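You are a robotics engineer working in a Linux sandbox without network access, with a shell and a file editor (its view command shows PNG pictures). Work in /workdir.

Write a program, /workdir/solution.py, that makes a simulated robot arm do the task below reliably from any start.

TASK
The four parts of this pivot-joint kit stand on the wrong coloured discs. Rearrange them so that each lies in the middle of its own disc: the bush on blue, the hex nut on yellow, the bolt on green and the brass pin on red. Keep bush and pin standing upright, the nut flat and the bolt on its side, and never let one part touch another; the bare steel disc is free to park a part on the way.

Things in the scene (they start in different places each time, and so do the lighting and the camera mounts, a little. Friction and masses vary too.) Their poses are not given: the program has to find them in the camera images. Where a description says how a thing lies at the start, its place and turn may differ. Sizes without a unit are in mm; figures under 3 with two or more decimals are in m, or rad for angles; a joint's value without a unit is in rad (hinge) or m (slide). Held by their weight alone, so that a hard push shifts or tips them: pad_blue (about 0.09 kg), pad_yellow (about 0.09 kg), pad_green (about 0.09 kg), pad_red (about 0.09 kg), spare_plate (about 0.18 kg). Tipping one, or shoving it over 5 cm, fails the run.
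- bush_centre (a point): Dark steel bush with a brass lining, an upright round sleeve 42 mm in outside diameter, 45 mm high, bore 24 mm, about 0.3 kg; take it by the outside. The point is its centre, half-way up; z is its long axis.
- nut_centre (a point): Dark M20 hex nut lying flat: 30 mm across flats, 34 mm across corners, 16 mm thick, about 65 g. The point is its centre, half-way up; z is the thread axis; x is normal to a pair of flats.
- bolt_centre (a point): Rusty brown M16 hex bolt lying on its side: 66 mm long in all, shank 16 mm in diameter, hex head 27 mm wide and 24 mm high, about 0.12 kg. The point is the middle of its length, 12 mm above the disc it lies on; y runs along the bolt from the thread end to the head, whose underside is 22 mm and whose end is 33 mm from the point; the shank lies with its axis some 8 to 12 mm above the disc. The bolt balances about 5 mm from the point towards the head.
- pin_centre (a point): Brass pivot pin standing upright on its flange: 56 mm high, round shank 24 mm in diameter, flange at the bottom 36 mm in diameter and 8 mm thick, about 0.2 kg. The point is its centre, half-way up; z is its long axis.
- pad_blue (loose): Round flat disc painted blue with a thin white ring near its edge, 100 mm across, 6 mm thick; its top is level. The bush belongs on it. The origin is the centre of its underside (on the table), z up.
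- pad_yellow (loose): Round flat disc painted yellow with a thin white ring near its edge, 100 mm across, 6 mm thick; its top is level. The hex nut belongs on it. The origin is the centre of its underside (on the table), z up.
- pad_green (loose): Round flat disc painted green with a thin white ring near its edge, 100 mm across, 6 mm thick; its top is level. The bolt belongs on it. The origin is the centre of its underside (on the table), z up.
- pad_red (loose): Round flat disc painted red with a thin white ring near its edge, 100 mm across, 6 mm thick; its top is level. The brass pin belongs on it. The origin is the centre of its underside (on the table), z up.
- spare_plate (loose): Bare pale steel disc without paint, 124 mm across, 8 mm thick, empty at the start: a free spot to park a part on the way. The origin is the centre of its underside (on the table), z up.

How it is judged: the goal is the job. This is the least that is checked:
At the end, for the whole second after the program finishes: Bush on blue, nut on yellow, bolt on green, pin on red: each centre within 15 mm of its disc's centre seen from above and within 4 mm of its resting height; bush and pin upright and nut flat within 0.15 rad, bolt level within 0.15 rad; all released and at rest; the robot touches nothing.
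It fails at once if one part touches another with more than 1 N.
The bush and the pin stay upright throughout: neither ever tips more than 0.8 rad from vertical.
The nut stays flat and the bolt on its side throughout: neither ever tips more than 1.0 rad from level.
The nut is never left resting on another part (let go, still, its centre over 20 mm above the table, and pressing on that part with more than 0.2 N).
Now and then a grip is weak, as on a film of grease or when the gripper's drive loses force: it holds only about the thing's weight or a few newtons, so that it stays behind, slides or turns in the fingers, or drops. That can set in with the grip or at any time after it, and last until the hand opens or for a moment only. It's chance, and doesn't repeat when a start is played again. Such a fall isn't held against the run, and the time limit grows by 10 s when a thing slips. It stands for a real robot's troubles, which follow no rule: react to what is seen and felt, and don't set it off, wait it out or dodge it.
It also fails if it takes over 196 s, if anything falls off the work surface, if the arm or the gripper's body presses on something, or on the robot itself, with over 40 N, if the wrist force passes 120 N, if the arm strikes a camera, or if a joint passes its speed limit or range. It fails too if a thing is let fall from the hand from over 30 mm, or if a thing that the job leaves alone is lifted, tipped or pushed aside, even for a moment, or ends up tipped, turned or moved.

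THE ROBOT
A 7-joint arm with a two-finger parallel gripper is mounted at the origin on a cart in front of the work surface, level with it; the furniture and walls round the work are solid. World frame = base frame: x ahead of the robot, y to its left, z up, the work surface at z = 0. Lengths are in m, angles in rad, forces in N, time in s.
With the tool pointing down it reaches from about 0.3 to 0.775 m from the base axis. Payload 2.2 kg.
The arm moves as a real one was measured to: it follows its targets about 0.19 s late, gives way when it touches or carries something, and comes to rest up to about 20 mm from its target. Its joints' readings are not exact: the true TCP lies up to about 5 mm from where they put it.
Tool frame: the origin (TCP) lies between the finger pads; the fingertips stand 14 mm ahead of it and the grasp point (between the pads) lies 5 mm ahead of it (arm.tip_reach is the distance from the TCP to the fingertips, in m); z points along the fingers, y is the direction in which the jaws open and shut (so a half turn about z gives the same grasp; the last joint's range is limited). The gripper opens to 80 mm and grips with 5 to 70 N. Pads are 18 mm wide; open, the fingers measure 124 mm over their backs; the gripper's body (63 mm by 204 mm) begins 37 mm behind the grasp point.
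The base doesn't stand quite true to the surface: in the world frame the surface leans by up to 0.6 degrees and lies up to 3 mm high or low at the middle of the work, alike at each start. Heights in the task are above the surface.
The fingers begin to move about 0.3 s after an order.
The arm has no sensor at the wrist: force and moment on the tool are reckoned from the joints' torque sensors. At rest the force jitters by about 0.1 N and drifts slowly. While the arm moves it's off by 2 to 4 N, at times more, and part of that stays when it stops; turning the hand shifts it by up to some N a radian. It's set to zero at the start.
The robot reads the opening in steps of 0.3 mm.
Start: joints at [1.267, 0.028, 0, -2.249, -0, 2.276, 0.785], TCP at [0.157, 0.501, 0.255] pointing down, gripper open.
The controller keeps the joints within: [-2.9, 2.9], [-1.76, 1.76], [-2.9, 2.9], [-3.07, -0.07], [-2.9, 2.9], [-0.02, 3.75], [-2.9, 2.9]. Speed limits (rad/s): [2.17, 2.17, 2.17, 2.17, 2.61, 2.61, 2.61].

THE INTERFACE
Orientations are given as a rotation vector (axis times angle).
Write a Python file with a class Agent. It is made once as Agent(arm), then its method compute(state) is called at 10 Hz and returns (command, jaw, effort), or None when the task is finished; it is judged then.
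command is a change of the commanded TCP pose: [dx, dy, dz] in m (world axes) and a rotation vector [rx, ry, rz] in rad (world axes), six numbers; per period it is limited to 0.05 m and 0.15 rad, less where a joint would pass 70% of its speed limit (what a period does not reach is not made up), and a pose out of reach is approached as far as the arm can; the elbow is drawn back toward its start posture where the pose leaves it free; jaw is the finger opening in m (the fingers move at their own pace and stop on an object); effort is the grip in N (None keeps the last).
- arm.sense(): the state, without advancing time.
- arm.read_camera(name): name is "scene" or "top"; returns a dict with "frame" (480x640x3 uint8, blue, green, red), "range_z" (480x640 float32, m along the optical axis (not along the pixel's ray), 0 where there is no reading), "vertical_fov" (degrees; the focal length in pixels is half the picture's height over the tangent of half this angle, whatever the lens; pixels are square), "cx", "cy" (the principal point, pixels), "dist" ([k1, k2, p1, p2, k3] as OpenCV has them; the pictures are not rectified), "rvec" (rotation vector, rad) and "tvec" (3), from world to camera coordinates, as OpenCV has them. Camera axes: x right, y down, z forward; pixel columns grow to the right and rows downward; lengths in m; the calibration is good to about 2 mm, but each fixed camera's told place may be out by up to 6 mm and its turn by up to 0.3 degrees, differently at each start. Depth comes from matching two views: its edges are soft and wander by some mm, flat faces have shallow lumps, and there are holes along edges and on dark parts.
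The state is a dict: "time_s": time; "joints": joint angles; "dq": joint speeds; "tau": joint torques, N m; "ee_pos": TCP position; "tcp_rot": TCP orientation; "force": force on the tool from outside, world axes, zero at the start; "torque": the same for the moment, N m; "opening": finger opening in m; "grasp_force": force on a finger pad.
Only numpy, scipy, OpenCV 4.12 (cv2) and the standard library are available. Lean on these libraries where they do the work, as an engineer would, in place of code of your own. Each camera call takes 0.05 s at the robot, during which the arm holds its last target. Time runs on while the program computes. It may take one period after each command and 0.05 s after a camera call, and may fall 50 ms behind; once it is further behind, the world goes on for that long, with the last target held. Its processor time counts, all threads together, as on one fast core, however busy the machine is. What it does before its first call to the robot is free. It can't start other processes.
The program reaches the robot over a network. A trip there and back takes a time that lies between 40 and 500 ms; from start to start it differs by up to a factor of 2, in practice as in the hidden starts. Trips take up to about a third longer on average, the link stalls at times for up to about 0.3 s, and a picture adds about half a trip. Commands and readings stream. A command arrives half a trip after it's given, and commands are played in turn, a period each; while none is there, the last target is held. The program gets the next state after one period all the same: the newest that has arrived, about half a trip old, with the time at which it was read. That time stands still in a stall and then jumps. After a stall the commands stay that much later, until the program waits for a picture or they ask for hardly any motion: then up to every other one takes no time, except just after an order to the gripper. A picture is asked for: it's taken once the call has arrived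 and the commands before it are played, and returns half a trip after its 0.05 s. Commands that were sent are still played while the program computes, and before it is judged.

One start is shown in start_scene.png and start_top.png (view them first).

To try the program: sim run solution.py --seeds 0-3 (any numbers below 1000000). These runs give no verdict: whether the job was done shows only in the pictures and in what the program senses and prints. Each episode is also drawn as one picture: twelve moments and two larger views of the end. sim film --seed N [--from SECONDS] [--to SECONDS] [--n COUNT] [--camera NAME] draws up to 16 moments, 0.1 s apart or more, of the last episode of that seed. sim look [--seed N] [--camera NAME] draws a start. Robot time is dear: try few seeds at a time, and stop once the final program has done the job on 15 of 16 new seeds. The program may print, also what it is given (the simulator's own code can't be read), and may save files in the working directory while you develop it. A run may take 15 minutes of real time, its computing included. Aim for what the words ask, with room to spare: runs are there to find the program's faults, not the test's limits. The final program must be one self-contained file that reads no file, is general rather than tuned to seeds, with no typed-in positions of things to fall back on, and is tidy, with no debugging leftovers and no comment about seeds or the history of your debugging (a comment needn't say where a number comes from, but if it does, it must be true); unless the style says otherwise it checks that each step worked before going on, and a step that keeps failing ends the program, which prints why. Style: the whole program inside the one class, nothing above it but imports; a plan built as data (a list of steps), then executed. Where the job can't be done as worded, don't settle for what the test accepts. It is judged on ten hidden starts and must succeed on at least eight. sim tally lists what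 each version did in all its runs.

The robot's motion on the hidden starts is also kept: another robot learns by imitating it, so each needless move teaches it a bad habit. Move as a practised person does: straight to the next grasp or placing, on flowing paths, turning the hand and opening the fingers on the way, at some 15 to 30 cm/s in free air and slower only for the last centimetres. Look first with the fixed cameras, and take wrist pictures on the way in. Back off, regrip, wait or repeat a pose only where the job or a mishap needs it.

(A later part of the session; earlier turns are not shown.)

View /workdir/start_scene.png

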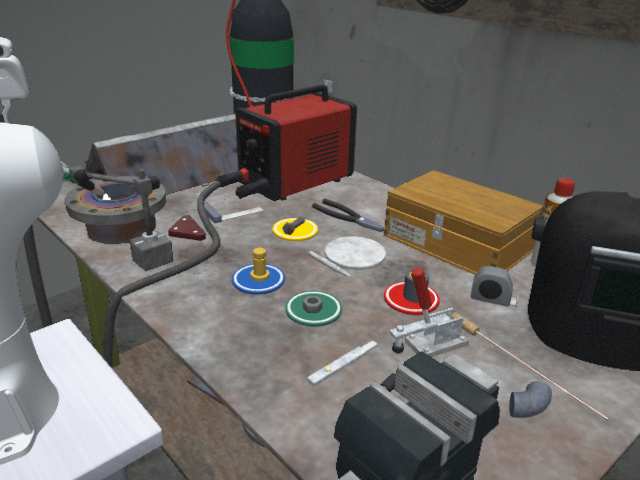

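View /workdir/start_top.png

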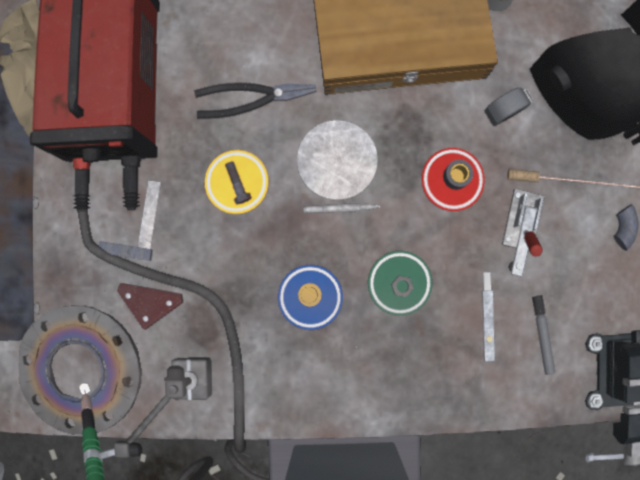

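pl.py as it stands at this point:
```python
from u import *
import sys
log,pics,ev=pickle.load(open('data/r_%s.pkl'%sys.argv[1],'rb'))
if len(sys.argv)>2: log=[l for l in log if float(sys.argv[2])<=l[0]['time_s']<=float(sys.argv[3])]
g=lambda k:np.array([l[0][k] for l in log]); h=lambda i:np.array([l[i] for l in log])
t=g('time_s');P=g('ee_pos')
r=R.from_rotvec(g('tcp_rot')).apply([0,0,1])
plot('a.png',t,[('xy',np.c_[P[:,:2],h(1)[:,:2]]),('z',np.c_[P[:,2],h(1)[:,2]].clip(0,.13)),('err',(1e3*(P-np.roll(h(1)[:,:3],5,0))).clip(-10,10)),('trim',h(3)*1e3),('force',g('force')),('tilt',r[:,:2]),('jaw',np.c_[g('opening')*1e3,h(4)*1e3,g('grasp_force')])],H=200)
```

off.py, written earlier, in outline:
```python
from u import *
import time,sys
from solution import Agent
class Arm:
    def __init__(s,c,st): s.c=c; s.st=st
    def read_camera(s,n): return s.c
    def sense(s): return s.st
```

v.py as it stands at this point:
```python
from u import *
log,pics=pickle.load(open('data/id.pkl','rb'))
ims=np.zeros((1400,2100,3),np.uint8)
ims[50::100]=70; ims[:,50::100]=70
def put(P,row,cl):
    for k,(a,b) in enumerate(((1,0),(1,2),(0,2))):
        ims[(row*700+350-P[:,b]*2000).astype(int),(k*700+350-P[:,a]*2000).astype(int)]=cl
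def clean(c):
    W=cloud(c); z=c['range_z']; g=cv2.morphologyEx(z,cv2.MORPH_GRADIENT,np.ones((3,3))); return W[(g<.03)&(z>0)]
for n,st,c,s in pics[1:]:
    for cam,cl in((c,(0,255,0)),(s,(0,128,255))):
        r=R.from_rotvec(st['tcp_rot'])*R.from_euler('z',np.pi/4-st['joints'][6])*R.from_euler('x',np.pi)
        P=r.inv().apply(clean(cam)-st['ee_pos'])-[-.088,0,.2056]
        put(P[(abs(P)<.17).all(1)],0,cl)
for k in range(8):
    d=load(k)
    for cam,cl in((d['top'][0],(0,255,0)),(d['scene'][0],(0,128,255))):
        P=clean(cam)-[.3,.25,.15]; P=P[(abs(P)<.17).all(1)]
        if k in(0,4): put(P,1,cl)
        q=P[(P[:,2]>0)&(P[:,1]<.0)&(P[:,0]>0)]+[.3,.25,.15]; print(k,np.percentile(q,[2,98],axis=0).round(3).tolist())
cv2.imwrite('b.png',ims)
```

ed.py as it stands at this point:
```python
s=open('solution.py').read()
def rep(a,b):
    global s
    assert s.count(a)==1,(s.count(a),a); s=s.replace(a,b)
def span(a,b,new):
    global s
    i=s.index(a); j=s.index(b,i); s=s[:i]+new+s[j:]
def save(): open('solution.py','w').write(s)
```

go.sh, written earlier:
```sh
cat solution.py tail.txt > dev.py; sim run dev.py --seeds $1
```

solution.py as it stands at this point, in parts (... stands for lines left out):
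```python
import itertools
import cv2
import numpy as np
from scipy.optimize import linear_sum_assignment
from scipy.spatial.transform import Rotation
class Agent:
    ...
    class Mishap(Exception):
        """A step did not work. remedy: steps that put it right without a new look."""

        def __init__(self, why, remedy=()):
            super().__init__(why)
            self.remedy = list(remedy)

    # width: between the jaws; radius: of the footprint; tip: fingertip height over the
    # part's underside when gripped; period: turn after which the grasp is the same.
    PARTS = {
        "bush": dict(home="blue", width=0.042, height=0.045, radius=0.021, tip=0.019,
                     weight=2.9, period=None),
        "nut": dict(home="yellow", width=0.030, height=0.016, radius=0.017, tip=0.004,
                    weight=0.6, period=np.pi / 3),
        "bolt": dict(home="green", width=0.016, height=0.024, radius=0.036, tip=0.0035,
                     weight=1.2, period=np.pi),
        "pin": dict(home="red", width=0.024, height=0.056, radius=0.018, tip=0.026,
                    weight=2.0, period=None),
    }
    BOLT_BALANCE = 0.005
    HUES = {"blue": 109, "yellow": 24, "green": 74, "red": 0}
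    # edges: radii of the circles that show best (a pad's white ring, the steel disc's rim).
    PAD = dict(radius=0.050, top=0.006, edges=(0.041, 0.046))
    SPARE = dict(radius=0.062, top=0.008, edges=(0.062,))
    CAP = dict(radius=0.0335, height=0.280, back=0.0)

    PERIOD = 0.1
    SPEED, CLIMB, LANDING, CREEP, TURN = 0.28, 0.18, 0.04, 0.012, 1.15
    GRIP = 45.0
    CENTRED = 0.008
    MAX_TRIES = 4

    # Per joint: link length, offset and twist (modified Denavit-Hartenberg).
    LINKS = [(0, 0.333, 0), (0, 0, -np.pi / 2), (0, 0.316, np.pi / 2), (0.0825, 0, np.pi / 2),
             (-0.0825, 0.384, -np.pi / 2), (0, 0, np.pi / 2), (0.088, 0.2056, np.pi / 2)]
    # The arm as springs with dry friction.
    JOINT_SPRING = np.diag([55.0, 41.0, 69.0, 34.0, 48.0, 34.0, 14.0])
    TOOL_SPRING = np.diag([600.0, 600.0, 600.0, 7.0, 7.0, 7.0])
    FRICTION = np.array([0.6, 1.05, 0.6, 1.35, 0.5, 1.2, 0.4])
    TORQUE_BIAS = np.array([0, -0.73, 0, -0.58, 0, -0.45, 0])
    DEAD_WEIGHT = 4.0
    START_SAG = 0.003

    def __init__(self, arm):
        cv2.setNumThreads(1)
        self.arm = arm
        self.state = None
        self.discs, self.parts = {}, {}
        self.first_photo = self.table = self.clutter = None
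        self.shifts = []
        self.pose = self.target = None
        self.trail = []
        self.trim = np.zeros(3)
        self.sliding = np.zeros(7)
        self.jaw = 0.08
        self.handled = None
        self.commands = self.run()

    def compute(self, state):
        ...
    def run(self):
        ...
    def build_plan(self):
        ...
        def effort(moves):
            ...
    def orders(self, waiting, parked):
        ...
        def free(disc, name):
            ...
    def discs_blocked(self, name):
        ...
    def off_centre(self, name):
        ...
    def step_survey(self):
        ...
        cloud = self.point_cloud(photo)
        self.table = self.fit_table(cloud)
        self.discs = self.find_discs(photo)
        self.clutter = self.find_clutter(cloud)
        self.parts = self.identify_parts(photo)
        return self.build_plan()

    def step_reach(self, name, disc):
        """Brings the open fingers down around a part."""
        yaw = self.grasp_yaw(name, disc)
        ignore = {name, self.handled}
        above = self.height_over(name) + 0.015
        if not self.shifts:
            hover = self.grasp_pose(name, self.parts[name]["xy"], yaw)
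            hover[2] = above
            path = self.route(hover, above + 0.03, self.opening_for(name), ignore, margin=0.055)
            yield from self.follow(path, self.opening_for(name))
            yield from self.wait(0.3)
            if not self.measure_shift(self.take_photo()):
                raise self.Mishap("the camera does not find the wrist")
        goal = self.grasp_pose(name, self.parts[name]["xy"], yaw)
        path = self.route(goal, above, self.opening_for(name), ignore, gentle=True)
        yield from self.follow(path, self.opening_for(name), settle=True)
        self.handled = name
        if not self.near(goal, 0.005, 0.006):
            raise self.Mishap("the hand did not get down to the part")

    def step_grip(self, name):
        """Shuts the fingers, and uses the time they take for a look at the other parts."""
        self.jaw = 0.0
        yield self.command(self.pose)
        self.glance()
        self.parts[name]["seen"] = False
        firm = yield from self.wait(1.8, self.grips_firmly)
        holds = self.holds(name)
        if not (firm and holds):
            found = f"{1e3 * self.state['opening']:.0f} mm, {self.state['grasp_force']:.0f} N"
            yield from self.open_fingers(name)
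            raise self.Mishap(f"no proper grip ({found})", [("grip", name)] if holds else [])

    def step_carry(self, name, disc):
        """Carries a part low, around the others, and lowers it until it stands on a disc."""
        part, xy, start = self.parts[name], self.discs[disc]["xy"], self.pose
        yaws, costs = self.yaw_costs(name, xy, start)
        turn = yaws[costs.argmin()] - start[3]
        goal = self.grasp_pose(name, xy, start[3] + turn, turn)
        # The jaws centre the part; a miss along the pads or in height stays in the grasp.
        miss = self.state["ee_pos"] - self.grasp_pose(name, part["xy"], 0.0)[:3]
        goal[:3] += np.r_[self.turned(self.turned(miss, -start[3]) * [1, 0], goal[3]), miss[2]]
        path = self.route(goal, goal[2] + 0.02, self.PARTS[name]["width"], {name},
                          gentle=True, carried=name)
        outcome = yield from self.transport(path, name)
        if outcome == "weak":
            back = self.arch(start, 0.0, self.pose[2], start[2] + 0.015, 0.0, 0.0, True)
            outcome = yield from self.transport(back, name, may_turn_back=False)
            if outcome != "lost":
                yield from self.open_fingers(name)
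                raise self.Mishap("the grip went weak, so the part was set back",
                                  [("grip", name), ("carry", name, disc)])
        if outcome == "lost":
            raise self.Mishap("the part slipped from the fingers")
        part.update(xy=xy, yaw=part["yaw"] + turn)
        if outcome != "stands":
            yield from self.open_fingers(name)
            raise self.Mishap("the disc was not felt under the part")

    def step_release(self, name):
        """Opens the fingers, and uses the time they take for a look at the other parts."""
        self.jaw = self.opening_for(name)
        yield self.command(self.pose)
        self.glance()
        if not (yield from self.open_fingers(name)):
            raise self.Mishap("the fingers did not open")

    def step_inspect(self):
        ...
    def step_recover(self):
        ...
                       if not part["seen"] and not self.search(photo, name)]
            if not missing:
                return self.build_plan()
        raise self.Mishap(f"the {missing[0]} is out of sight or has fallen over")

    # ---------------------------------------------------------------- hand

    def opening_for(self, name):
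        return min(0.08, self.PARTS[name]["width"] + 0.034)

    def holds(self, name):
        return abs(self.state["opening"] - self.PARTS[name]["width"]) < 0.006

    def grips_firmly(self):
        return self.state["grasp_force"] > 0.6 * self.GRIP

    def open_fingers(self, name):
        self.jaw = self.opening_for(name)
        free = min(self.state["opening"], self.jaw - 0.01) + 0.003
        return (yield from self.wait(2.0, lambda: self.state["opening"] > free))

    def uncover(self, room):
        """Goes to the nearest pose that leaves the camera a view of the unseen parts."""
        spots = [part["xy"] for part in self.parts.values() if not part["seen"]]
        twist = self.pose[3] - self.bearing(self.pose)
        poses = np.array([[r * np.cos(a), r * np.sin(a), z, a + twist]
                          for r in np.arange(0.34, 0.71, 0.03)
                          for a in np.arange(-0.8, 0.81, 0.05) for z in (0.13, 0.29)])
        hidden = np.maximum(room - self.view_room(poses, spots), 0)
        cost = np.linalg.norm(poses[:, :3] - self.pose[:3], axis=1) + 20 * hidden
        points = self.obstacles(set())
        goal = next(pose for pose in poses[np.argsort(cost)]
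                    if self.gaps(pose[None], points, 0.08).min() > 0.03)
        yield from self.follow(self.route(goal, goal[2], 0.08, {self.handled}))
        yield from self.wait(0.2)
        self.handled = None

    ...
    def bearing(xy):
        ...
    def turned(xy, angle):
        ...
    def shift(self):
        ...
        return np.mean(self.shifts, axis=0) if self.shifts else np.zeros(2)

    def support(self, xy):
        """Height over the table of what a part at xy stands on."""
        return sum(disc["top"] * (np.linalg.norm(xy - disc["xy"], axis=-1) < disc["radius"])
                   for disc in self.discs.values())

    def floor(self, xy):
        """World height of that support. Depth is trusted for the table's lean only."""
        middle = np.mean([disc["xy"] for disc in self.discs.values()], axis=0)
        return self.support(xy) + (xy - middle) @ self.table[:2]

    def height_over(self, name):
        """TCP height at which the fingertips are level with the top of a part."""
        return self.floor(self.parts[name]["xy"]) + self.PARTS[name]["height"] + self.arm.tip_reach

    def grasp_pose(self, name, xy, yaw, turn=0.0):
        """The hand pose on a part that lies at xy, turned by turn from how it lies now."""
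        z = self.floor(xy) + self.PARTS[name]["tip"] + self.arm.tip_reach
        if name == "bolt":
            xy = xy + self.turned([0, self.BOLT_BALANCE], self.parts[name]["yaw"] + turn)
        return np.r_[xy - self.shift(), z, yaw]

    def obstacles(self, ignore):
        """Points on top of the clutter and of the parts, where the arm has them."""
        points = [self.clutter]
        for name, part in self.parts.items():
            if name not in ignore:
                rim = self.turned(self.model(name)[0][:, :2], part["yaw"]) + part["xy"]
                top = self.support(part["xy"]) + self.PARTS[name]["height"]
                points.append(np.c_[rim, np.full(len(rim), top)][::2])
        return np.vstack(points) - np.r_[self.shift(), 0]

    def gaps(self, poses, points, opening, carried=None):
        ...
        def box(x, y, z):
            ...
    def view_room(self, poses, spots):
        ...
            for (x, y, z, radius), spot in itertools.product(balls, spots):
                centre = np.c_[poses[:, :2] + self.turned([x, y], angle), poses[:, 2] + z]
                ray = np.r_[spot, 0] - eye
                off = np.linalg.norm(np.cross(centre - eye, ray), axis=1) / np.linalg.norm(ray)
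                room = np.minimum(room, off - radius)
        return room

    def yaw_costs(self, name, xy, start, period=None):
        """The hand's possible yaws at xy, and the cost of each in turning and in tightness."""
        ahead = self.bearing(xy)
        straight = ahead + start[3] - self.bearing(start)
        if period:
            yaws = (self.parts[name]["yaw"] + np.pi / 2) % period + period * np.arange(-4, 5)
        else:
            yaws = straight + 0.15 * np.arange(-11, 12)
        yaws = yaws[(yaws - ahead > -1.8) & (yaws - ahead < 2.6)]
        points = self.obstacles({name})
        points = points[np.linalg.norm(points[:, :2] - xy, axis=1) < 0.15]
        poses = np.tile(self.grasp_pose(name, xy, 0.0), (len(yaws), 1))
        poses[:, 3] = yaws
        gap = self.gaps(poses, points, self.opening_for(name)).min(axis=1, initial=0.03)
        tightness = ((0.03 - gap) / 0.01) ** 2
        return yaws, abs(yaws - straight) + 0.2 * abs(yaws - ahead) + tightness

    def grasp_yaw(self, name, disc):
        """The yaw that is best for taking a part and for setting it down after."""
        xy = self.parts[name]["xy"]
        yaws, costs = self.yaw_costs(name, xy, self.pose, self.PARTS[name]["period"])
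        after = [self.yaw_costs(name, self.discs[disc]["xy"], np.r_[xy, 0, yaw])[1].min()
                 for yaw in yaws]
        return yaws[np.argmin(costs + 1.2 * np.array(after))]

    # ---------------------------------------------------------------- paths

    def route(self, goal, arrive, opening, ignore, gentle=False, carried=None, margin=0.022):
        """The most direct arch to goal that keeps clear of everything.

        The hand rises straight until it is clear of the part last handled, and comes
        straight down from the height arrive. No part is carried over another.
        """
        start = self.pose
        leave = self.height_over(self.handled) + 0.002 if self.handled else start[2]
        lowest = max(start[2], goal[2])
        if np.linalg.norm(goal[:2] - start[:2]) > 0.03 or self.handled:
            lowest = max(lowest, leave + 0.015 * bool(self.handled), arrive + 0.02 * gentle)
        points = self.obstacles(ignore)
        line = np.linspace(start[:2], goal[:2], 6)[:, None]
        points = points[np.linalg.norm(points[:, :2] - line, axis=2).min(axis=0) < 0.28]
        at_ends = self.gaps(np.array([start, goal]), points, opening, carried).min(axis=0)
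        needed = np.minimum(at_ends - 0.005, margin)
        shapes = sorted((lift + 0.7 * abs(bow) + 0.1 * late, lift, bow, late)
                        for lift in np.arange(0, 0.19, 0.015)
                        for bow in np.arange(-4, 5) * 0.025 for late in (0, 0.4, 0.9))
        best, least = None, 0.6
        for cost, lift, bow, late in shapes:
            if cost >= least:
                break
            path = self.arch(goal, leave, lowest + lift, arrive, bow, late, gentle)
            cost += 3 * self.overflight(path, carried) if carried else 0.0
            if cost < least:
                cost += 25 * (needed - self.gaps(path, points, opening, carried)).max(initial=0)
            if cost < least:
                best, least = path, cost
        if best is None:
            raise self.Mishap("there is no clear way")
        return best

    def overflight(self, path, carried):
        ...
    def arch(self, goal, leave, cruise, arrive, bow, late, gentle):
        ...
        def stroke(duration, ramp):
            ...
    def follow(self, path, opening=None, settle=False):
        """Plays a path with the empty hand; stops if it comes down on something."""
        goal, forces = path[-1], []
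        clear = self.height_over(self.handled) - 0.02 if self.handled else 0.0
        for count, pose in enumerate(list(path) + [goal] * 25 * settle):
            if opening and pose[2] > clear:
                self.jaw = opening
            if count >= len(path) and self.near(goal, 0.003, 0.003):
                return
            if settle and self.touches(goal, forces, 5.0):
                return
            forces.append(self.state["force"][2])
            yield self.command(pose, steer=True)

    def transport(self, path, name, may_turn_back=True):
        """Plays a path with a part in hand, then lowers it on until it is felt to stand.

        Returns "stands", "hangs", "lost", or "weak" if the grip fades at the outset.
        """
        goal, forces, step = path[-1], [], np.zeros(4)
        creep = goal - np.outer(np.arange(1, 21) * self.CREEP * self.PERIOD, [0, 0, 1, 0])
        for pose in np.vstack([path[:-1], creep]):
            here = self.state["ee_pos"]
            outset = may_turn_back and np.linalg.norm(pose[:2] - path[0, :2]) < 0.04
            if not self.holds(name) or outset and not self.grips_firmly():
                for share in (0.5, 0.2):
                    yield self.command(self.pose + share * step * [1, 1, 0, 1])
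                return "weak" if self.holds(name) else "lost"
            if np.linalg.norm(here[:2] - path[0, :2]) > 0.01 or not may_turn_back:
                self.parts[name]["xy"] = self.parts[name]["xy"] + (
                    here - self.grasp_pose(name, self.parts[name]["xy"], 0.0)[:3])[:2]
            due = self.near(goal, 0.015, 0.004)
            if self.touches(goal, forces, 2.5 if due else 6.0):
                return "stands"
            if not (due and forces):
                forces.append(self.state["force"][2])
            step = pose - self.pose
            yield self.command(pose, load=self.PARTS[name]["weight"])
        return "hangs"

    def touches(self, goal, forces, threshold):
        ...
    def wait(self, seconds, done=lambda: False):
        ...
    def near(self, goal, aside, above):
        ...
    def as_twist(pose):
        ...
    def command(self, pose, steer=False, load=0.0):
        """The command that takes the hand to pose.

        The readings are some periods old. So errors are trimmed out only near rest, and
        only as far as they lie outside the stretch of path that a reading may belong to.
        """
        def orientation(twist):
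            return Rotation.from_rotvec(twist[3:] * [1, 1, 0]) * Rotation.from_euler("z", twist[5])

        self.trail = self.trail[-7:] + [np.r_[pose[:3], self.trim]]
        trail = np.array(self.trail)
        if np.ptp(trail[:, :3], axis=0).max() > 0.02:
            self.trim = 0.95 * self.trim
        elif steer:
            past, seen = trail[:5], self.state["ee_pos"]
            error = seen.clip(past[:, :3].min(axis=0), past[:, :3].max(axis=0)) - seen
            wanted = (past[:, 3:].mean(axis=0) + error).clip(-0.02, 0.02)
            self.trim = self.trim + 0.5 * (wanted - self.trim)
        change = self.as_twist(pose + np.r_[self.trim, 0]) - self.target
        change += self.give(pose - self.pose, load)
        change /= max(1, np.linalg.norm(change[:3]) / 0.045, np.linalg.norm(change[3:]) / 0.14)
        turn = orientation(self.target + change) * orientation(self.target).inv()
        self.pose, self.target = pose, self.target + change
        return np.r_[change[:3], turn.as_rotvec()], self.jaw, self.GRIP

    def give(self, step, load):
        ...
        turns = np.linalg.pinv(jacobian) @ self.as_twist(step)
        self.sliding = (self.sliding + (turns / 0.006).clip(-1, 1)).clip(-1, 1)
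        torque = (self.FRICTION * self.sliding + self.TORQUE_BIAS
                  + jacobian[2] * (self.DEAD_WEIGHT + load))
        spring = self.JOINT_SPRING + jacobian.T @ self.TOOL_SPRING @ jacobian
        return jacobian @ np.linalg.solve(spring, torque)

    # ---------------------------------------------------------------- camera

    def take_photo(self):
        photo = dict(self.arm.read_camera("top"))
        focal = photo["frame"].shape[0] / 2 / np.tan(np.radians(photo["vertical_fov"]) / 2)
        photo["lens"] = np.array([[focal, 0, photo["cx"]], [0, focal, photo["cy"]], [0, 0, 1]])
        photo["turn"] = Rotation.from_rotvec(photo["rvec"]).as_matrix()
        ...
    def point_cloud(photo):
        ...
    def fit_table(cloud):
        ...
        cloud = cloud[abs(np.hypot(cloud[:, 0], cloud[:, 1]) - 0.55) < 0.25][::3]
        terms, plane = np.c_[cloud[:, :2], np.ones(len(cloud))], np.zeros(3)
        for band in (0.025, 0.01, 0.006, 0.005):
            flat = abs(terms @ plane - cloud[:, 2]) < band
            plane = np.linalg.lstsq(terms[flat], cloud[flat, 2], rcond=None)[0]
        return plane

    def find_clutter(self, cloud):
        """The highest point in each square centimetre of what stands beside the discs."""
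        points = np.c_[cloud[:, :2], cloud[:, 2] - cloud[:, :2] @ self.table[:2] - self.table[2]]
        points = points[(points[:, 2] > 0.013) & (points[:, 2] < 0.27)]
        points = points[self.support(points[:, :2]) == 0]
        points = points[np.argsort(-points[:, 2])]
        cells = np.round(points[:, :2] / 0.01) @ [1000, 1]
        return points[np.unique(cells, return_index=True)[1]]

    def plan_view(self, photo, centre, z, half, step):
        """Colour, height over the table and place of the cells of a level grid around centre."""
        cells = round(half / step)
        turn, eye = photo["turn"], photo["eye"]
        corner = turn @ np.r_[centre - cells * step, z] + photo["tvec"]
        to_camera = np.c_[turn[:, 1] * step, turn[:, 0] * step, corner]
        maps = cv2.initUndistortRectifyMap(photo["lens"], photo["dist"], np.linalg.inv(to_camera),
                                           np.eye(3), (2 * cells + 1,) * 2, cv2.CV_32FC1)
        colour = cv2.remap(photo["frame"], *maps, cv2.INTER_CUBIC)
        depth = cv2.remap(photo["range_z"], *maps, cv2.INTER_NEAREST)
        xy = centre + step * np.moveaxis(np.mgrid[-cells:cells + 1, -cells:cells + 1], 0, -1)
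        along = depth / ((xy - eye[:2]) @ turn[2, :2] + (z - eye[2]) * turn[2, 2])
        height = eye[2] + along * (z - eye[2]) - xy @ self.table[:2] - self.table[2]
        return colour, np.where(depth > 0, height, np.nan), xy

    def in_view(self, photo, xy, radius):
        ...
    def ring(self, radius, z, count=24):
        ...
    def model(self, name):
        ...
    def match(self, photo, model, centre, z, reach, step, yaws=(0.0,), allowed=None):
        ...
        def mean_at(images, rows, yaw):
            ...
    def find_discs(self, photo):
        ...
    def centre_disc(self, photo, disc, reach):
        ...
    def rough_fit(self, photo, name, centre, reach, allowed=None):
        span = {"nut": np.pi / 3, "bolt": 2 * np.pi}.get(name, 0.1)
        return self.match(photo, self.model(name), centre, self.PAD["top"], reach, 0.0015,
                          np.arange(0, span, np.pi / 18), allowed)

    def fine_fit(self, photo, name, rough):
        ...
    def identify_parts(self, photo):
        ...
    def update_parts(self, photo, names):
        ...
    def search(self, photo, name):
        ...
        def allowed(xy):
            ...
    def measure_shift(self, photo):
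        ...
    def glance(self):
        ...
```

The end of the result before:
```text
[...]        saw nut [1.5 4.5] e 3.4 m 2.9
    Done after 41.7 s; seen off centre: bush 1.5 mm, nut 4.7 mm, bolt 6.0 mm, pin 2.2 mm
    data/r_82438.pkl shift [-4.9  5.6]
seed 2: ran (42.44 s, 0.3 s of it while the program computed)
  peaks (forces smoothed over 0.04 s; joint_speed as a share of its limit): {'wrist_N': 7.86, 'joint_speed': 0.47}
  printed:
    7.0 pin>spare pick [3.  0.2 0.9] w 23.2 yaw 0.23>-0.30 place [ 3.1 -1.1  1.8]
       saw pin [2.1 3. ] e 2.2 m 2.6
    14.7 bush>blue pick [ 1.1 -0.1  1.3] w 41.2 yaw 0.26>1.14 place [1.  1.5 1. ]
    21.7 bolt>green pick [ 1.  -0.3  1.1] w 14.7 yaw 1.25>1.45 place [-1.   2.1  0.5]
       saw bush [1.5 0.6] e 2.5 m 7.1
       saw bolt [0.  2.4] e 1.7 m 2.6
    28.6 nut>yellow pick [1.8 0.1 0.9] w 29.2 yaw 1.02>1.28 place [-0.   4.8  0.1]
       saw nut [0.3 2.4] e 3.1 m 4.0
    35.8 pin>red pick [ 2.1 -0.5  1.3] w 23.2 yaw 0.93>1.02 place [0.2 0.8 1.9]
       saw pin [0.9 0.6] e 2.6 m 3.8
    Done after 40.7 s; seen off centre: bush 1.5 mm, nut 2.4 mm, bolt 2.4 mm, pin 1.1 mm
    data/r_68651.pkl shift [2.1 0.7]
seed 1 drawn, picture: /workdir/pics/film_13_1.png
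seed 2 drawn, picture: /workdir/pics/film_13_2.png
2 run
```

```bash
cd /workdir; python3 pl.py 82438
```

View /workdir/a.png

View /workdir/pics/film_13_1.png

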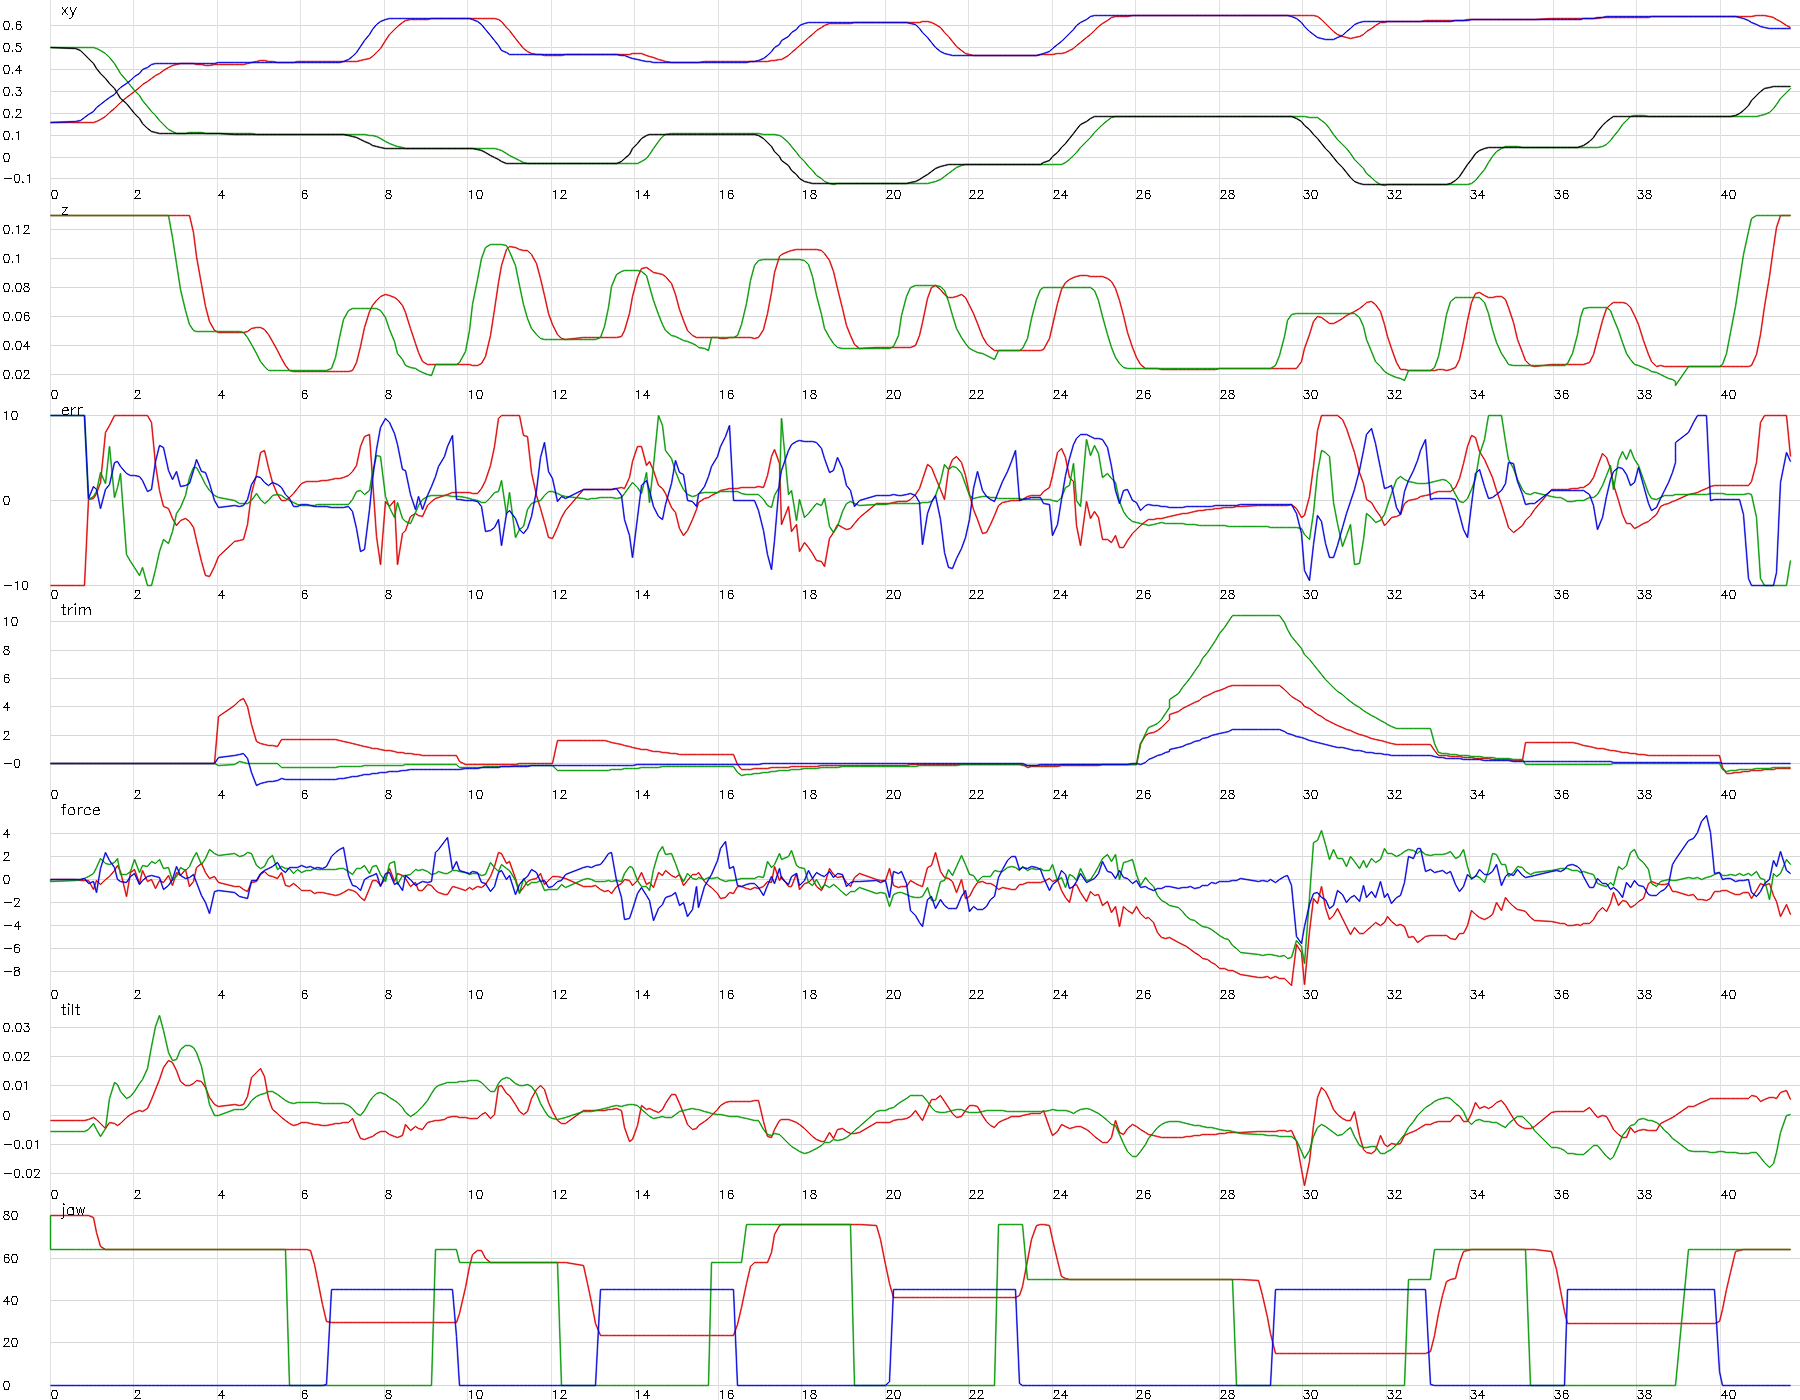

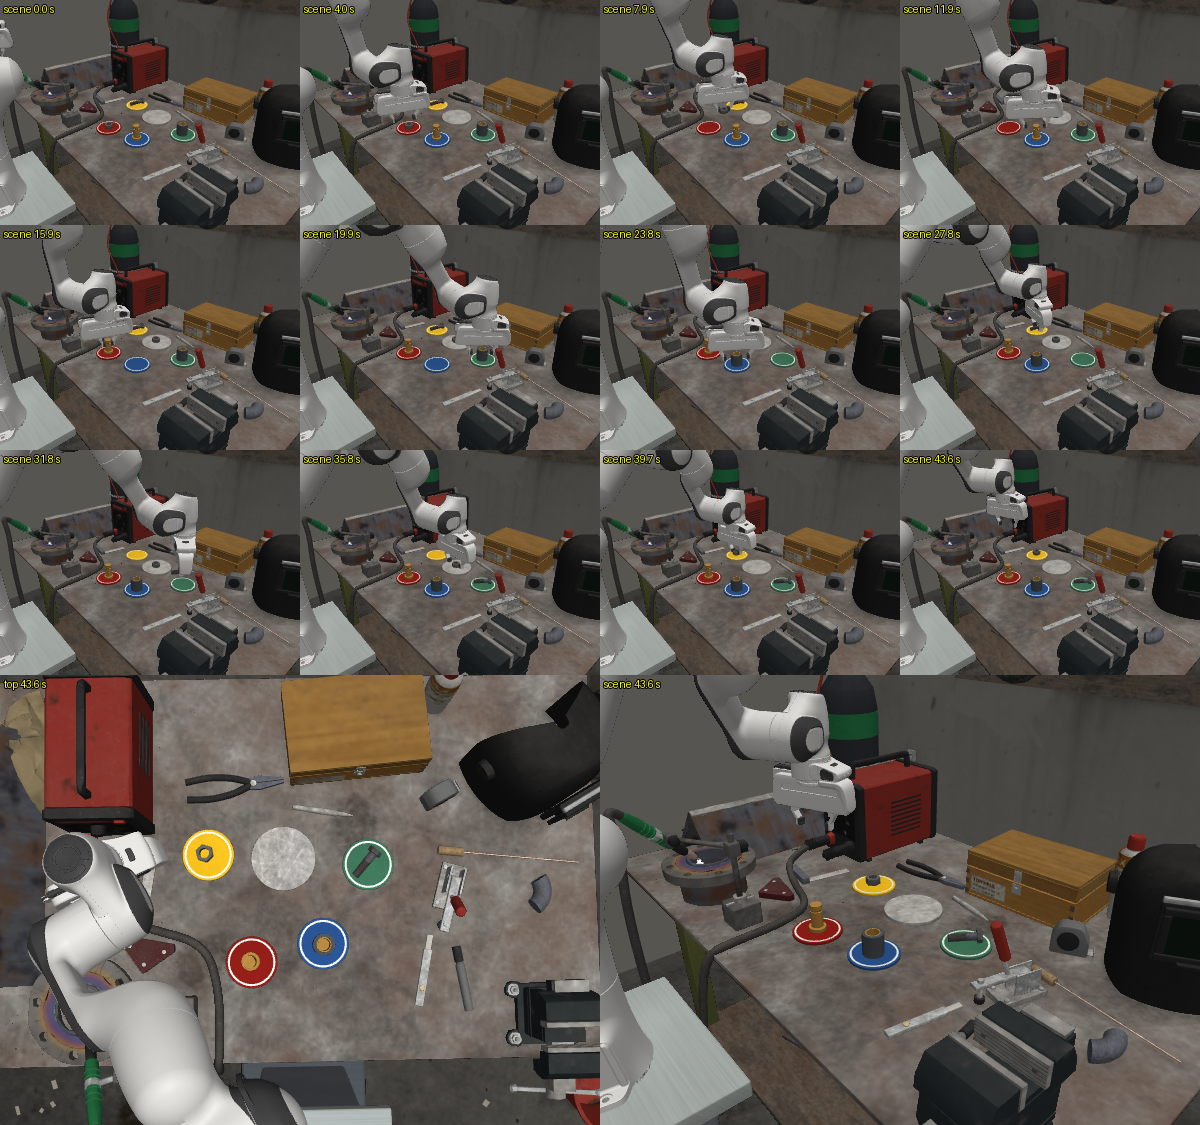

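```bash
cd /workdir; cat > v.py <<'E'
from off import *
log,pics,ev=pickle.load(open('data/r_82438.pkl','rb'))
l=[l for l in log if l[0]['time_s']>28][0]
for c in [pics[0][1]]+load(1)['top']:
    a=Agent(Arm(c,log[0][0])); a.compute(log[0][0]); a.compute(log[0][0]); a.shifts=[np.array([-.0049,.0056])]
    P=a.obstacles({'bolt'}); g=a.gaps(np.r_[l[0]['ee_pos'],l[1][3]][None],P,.05)[0]; i=np.argsort(g)[:3]; print(g[i].round(4),P[i].round(3).tolist())
for k in range(8):
  d=load(k); o=[]
  for c in d['top']:
    a=Agent(Arm(c,d['st'])); a.compute(d['st']); a.compute(d['st'])
    o.append(a.gaps(np.array([[.66,-.02,.024,1.57],[.68,.16,.024,-.2]]),a.clutter,.05).min(1)*1e3)
  print(np.round(o).T.tolist())
A=[];B=[]
for n in('82438','68651'):
    log=pickle.load(open('data/r_%s.pkl'%n,'rb'))[0]
    P=np.array([l[0]['ee_pos'] for l in log]); C=np.roll(np.array([l[1][:3] for l in log]),5,0); b=Agent.bearing(P)
    f=lambda v:np.c_[Agent.turned(v,-b),v[:,2]][8:]
    A.append(f(np.gradient(P,axis=0)*10)); B.append(f(P-C))
A=np.vstack(A);B=np.vstack(B); print(np.linalg.lstsq(np.c_[A,np.ones(len(A))],B)[0].T.round(4))
E
OMP_NUM_THREADS=1 python3 v.py
```

```text
[0.0094 0.0105 0.0115] [[0.69, 0.289, 0.184], [0.695, 0.289, 0.185], [0.7, 0.289, 0.159]]
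[0.009  0.0106 0.0106] [[0.687, 0.289, 0.197], [0.702, 0.288, 0.192], [0.695, 0.289, 0.198]]
[0.0092 0.0096 0.012 ] [[0.69, 0.289, 0.198], [0.692, 0.289, 0.199], [0.69, 0.292, 0.198]]
[0.0086 0.0096 0.0101] [[0.685, 0.289, 0.196], [0.69, 0.289, 0.196], [0.678, 0.292, 0.116]]
[[22.0, 21.0, 21.0], [21.0, 21.0, 20.0]]
[[13.0, 12.0, 12.0], [31.0, 31.0, 30.0]]
[[21.0, 13.0, 20.0], [23.0, 22.0, 20.0]]
[[12.0, 12.0, 12.0], [21.0, 20.0, 21.0]]
[[12.0, 11.0, 11.0], [19.0, 29.0, 21.0]]
[[20.0, 21.0, 21.0], [21.0, 20.0, 22.0]]
[[12.0, -1.0, 11.0], [21.0, 21.0, 20.0]]
[[14.0, 12.0, 12.0], [21.0, 20.0, 19.0]]
[[-0.0476 -0.0043  0.0357  0.0011]
 [-0.0015  0.0017 -0.0075 -0.0001]
 [ 0.0272 -0.0043 -0.047   0.0006]]
```

```bash
cd /workdir; python3 - <<'E'
from ed import *
span('    # width: between the jaws','    HUES','''    # width: between the jaws; radius: of the footprint; tip: fingertip height over the
    # part's underside when gripped; period: the turn after which it looks the same.
    PARTS = {
        "bush": dict(home="blue", width=0.042, height=0.045, radius=0.021, tip=0.019,
                     weight=2.9, period=0.0),
        "nut": dict(home="yellow", width=0.030, height=0.016, radius=0.017, tip=0.004,
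                    weight=0.6, period=np.pi / 3),
        "bolt": dict(home="green", width=0.016, height=0.024, radius=0.036, tip=0.0035,
                     weight=1.2, period=2 * np.pi),
        "pin": dict(home="red", width=0.024, height=0.056, radius=0.018, tip=0.026,
                    weight=2.0, period=0.0),
    }
    BOLT_LENGTH, BOLT_BALANCE = 0.066, 0.005
''')
rep('''    START_SAG = 0.003
''','''    START_SAG = 0.003
    CROSS_LAG = 0.035  # s: rising swings the hand outward, and reaching out lifts it
''')
rep('''        self.handled = None
        self.commands''','''        self.handled = self.grasp = None
        self.balked = []
        self.commands''')
span('    def step_reach','    def step_grip','''    def step_reach(self, name, disc):
        """Brings the open fingers down around a part.

        The first time, and for a grasp with little room, it takes aim just above the part.
        """
        self.grasp = grasp = self.choose_grasp(name, disc)
        xy, opening = self.parts[name]["xy"], grasp["opening"]
        ignore = {name, self.handled}
        above = self.height_over(name) + 0.015
        if not self.shifts or opening - grasp["width"] < 0.02:
            hover = self.grasp_pose(grasp, xy, grasp["yaw"])
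            hover[2] = above + 0.01
            margin = self.MARGIN if self.shifts else 0.055
            yield from self.follow(self.route(hover, above + 0.02, opening, ignore, margin=margin),
                                   opening)
            yield from self.wait(0.3)
            if not self.measure_shift(self.take_photo()):
                raise self.Mishap("the camera does not find the wrist")
        goal = self.grasp_pose(grasp, xy, grasp["yaw"])
        path = self.route(goal, above, opening, ignore, gentle=True)
        yield from self.follow(path, opening, settle=True)
        self.handled = name
        if not self.near(goal, 0.006, 0.005):
            self.balked.append(goal)
            raise self.Mishap("the hand did not get down to the part")

''')
rep('''        holds = self.holds(name)
''','''        holds = self.holds()
''')
span('''        part, xy, start = self.parts[name]''','''        outcome = yield from self.transport(path''','''        part, xy, start, grasp = self.parts[name], self.discs[disc]["xy"], self.pose, self.grasp
        goal = self.grasp_pose(grasp, xy, self.placing(grasp, xy, start)[1])
        # The jaws centre the part; a miss along the pads or in height stays in the grasp.
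        miss = self.state["ee_pos"] - self.grasp_pose(grasp, part["xy"], start[3])[:3]
        goal[:3] += np.r_[self.turned(self.turned(miss, -start[3]) * [1, 0], goal[3]), miss[2]]
        path = self.route(goal, goal[2] + 0.02, grasp["width"], {name}, gentle=True, carried=name)
''')
rep('''        if outcome == "lost":
            raise''','''        if outcome == "lost":
            if not self.near(start, 0.02, np.inf):
                part["xy"] = self.state["ee_pos"][:2] + self.shift()
            raise''')
span('''            if np.linalg.norm(here[:2] - path''','''            due = ''','')
rep('''            here = self.state["ee_pos"]
''','')
rep('''yaw=part["yaw"] + turn)''','''yaw=goal[3] - grasp["across"])''')
rep('''        self.jaw = self.opening_for(name)
        yield self.command''','''        self.jaw = self.released_opening()
        yield self.command''')
span('    def opening_for','    def grips_firmly','''    def released_opening(self):
        return min(0.08, self.grasp["width"] + 0.026)

    def holds(self):
        return -0.006 < self.state["opening"] - self.grasp["width"] < 0.012

''')
rep('''    def open_fingers(self, name):
        self.jaw = self.opening_for(name)''','''    def open_fingers(self):
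        self.jaw = self.released_opening()''')
import ed
ed.s=ed.s.replace('self.open_fingers(name)','self.open_fingers()').replace('self.holds(name)','self.holds()')
rep('''for z in (0.13, 0.29)''','''for z in (0.135, 0.29)''')
rep('''+ 20 * hidden
''','''+ 20 * hidden
        cost += 0.3 * abs(poses[:, 1])
''')
rep('''.min() > 0.03)''','''.min() > 0.045)''')
rep('''        yield from self.wait(0.2)
        self.handled = None
''','''        yield from self.wait(0.2)
''')
rep('''- 0.02 if self.handled else 0.0
''','''- 0.015 if self.handled else 0.0
        self.handled = None
''')
rep('[goal] * 25 * settle','[goal] * 15 * settle')
rep('yield self.command(pose, steer=True)','yield self.command(pose, steer=count > len(path))')
span('    def grasp_pose','    def obstacles','''    def grasp_pose(self, grasp, xy, yaw):
        """The hand pose, at this yaw, in which a grasped part stands with its centre at xy."""
        z = self.floor(xy) + self.PARTS[grasp["name"]]["tip"] + self.arm.tip_reach
        along = self.turned([0, grasp["along"]], yaw - grasp["across"])
        return np.r_[xy + along - self.shift(), z, yaw]

''')
span('    def yaw_costs','    # ---------------------------------------------------------------- paths','''    def yaw_costs(self, grasp, xy, start, yaws):
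        """The cost, in turning from start and in tightness, of each yaw of a grasp at xy."""
        points = self.obstacles({grasp["name"]})
        points = points[np.linalg.norm(points[:, :2] - xy, axis=1) < 0.15]
        poses = np.tile(self.grasp_pose(grasp, xy, yaws[len(yaws) // 2]), (len(yaws), 1))
        poses[:, 3] = yaws
        gap = self.gaps(poses, points, grasp["opening"]).min(axis=1, initial=0.025)
        tightness = 40 * (0.025 - gap) + 500 * np.maximum(0.008 - gap, 0)
        for pose in self.balked:
            tightness += 5 * (np.linalg.norm(pose[:2] - xy) < 0.02) * (abs(yaws - pose[3]) < 0.1)
        twist = yaws - self.bearing(xy)
        turning = abs(twist - start[3] + self.bearing(start)) + 0.2 * abs(twist)
        return turning + tightness + 100 * ((twist < -1.85) | (twist > 2.6))

    def placing(self, grasp, xy, start):
        """(cost, yaw) of the best way to set a part down at xy, coming from start."""
        yaws = start[3] + self.bearing(xy) - self.bearing(start) + 0.12 * np.arange(-14, 15)
        return min(zip(self.yaw_costs(grasp, xy, start, yaws), yaws))

    def grasps(self, name):
        """Yields (handicap, grasp) for the ways to take a part.

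        across: the hand's yaw less the part's, once held; along: the grasp's place on the
        part's y axis. Where clutter leaves no room, the hand may come down askew and turn
        the part straight in shutting, or take the bolt by its two ends.
        """
        part, width = self.parts[name], self.PARTS[name]["width"]
        if name == "nut":
            ways = [(np.pi / 6 + k * np.pi / 3, skew, width, 0.0, 4 * abs(skew))
                    for k in range(6) for skew in (-0.2, 0, 0.2)]
        elif name == "bolt":
            ways = [(across, skew, width, self.BOLT_BALANCE * (1 - abs(skew)), 4 * abs(skew))
                    for across in (-np.pi / 2, np.pi / 2) for skew in np.linspace(-0.6, 0.6, 9)]
            ways += [(across, skew, self.BOLT_LENGTH, 0.0, 3.5 + 8 * abs(skew))
                     for across in (0, np.pi) for skew in (-0.15, 0, 0.15)]
        else:
            ways = [(across, 0.0, width, 0.0, 0.0) for across in np.arange(0, 2 * np.pi, 0.2)]
        for across, skew, width, along, handicap in ways:
            yaw = (part["yaw"] + across + skew + np.pi) % (2 * np.pi) - np.pi
            opening = min(0.08, width + 0.034 + 0.04 * abs(skew))
            yield handicap, dict(name=name, yaw=yaw, across=across, along=along, width=width,
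                                 opening=opening)

    def choose_grasp(self, name, disc):
        """The grasp that is best for taking a part and for setting it down after."""
        xy, best, least = self.parts[name]["xy"], None, np.inf
        for cost, grasp in self.grasps(name):
            cost += self.yaw_costs(grasp, xy, self.pose, np.array([grasp["yaw"]]))[0]
            if cost < least:
                start = np.r_[xy, 0, grasp["yaw"]]
                cost += 1.2 * self.placing(grasp, self.discs[disc]["xy"], start)[0]
            if cost < least:
                best, least = grasp, cost
        return best

''')
rep('carried=None, margin=0.022)','carried=None, margin=MARGIN)')
rep('''    CENTRED = 0.008
''','''    MARGIN = 0.02
    CENTRED = 0.009
''')
rep('at_ends - 0.005','at_ends - 0.003')
span('    def find_clutter','    def plan_view','''    def find_clutter(self, cloud):
        """What stands beside the discs: per square centimetre its nearest point, at full height."""
        points = np.c_[cloud[:, :2], cloud[:, 2] - cloud[:, :2] @ self.table[:2] - self.table[2]]
        points = points[(points[:, 2] > 0.013) & (points[:, 2] < 0.27)]
        points = points[self.support(points[:, :2]) == 0]
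        points = points[np.argsort(np.linalg.norm(points[:, :2] - self.middle(), axis=1))]
        cells = np.round(points[:, :2] / 0.01) @ [1000, 1]
        _, nearest, cell = np.unique(cells, return_index=True, return_inverse=True)
        clutter = points[nearest]
        np.maximum.at(clutter[:, 2], cell, points[:, 2])
        return clutter

''')
rep('''    def floor(self''','''    def middle(self):
        return np.mean([disc["xy"] for disc in self.discs.values()], axis=0)

    def floor(self''')
rep('''        middle = np.mean([disc["xy"] for disc in self.discs.values()], axis=0)
''','')
rep('(xy - middle)','(xy - self.middle())')
rep('''        span = {"nut": np.pi / 3, "bolt": 2 * np.pi}.get(name, 0.1)
''','''        yaws = np.arange(0, self.PARTS[name]["period"] + 0.01, 0.175)
''')
rep('''0.0015,
                          np.arange(0, span, np.pi / 18), allowed)''','''0.0015, yaws,
                          allowed)''')
rep('self.give(pose - self.pose, load)','self.give(pose, load)')
span('    def give(','    # ---------------------------------------------------------------- camera','''    def jacobian(self, joints):
        frame, axes, origins = np.eye(4), [], []
        for (a, d, twist), angle in zip(self.LINKS, joints):
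            c, s, ct, st = np.cos(angle), np.sin(angle), np.cos(twist), np.sin(twist)
            frame = frame @ [[c, -s, 0, a], [s * ct, c * ct, -st, -st * d],
                             [s * st, c * st, ct, ct * d], [0, 0, 0, 1]]
            axes.append(frame[:3, 2])
            origins.append(frame[:3, 3])
        return np.hstack([np.cross(axes, origins[-1] - np.array(origins)), axes]).T

    def give(self, pose, load):
        """How far the target must lead the hand, bound for pose, against friction and load."""
        joints, step = self.state["joints"], pose - self.pose
        way = np.r_[pose[:3] - self.state["ee_pos"], 0, 0, 0]
        jacobian = self.jacobian(joints + np.linalg.pinv(self.jacobian(joints)) @ way)
        turns = np.linalg.pinv(jacobian) @ self.as_twist(step)
        self.sliding = (self.sliding + (turns / 0.008).clip(-1, 1)).clip(-1, 1)
        torque = (self.FRICTION * self.sliding + self.TORQUE_BIAS
                  + jacobian[2] * (self.DEAD_WEIGHT + load))
        spring = self.JOINT_SPRING + jacobian.T @ self.TOOL_SPRING @ jacobian
        lead = jacobian @ np.linalg.solve(spring, torque)
        outward = pose[:2] / np.linalg.norm(pose[:2])
        lead[:3] -= self.CROSS_LAG / self.PERIOD * np.r_[step[2] * outward, step[:2] @ outward]
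        return lead

''')
save()
t=open('tail.txt').read().replace("s.grasp_pose(name,s.parts[name]['xy'],0)","s.grasp_pose(s.grasp,s.parts[name]['xy'],s.pose[3])").replace("s.grasp_pose(name,s.discs[disc]['xy'],0)","s.grasp_pose(s.grasp,s.discs[disc]['xy'],s.pose[3])")
t=t.replace("y0=s.pose[3];","y0=s.pose[3]; sk=(y0-s.grasp['across']-s.parts[name]['yaw']+3.1416)%6.2832-3.1416;").replace("((s.state['ee_pos']-h[:3])*1e3).round(1))","((s.state['ee_pos']-h[:3])*1e3).round(1),'skew %.2f gaps'%sk,(1e3*s.gaps(np.array([g,h]),s.obstacles({name}),.05).min(1)).round())")
open('tail.txt','w').write(t)
E
OMP_NUM_THREADS=1 python3 v.py | head -12; sh go.sh 0-1
```

```text
[0.0068 0.0078 0.0091] [[0.684, 0.288, 0.184], [0.69, 0.287, 0.185], [0.681, 0.291, 0.2]]
[0.0031 0.0032 0.0064] [[0.691, 0.282, 0.198], [0.689, 0.283, 0.197], [0.7, 0.284, 0.192]]
[0.0048 0.0051 0.0073] [[0.685, 0.286, 0.198], [0.692, 0.284, 0.199], [0.701, 0.285, 0.191]]
[0.0045 0.0053 0.0085] [[0.686, 0.285, 0.196], [0.69, 0.285, 0.196], [0.7, 0.286, 0.19]]
[[17.0, 17.0, 16.0], [20.0, 18.0, 19.0]]
[[7.0, 10.0, 9.0], [25.0, 26.0, 26.0]]
[[16.0, 12.0, 14.0], [22.0, 21.0, 19.0]]
[[11.0, 11.0, 12.0], [17.0, 16.0, 15.0]]
[[8.0, 7.0, 7.0], [19.0, 22.0, 20.0]]
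[[16.0, 17.0, 14.0], [20.0, 19.0, 20.0]]
[[5.0, -1.0, 4.0], [19.0, 17.0, 17.0]]
[[12.0, 9.0, 10.0], [19.0, 18.0, 18.0]]
seed 0: ran (52.09 s, 0.31 s of it while the program computed)
  peaks (forces smoothed over 0.04 s; joint_speed as a share of its limit): {'wrist_N': 8.37, 'joint_speed': 0.43}
  printed:
    6.5 bush>spare pick [ 0.8 -0.6 -0.8] w 41.2 yaw 0.20>-0.30 place [ 0.  -1.2  0.2] skew 0.00 gaps [22. 28.]
       saw bush [1.5 0. ] e 2.9 m 5.6
    14.1 pin>red pick [ 0.6 -0.3  0.1] w 23.2 yaw 0.00>0.27 place [ 0.9 -0.3 -0.9] skew 0.00 gaps [48. 20.]
       saw pin [1.5 0.9] e 2.9 m 2.2
    22.1 bush>blue pick [ 0.4 -0.1 -0.4] w 41.2 yaw -0.28>-0.04 place [ 0.2  3.8 -0.4] skew 0.00 gaps [28. 53.]
       saw bush [0. 6.] e 2.6 m 5.2
    29.7 bolt>spare pick [ 0.2 -1.5 -2. ] w 14.7 yaw 0.34>-0.18 place [-0.6 -1.8 -1.8] skew 0.30 gaps [ 9. 17.]
       saw bolt [-1.5  0.6] e 4.0 m 2.8
    37.5 nut>yellow pick [ 0.1 -0.3 -1.9] w 29.8 yaw 0.56>0.98 place [ 0.4  0.7 -1.4] skew 0.00 gaps [35. 42.]
       saw nut [0.  2.1] e 3.4 m 3.7
    45.4 bolt>green pick [ 0.4 -0.5 -1.1] w 14.7 yaw -0.25>-0.13 place [ 0.2  0.8 -2.1] skew 0.00 gaps [17. 73.]
       saw bolt [1.5 1.5] e 1.9 m 2.3
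    Done after 50.1 s; seen off centre: bush 6.0 mm, nut 2.1 mm, bolt 2.1 mm, pin 1.7 mm
    data/r_31409.pkl shift [2.8 1.4]
seed 1: ran (40.22 s, 0.24 s of it while the program computed)
  peaks (forces smoothed over 0.04 s; joint_speed as a share of its limit): {'wrist_N': 8.23, 'joint_speed': 0.44}
  printed:
    6.3 nut>spare pick [ 0.8 -0.7 -0.4] w 29.2 yaw 0.21>0.05 place [ 1.2 -0.6  1.1] skew 0.00 gaps [17. 37.]
       saw nut [-1.2  3.9] e 3.1 m 2.4
    12.8 pin>red pick [ 0.6 -0.  -0.2] w 23.2 yaw -0.08>0.23 place [ 0.9  0.3 -1. ] skew 0.00 gaps [105.  27.]
       saw pin [0.6 3.6] e 2.4 m 3.1
    19.7 bush>blue pick [-0.1 -1.1 -0.5] w 41.2 yaw -0.28>-0.15 place [ 0.1  0.5 -1.8] skew 0.00 gaps [52. 23.]
       saw bush [2.7 3. ] e 2.4 m 4.5
    26.8 bolt>green pick [ 0.2 -0.2 -0.4] w 14.7 yaw 0.23>-0.25 place [-1.  -1.5  0.8] skew 0.45 gaps [21. 47.]
       saw bolt [-0.9  3.9] e 2.2 m 2.4
    33.8 nut>yellow pick [ 0.6 -0.2  0. ] w 29.2 yaw 0.03>0.25 place [-0.1  0.8 -0.4] skew 0.00 gaps [54. 22.]
       saw nut [0.6 4.5] e 3.4 m 3.2
    Done after 38.4 s; seen off centre: bush 3.7 mm, nut 4.5 mm, bolt 4.0 mm, pin 3.6 mm
    data/r_82438.pkl shift [-4.9  5.6]
seed 0 drawn, picture: /workdir/pics/film_15_0.png
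seed 1 drawn, picture: /workdir/pics/film_15_1.png
2 run
```

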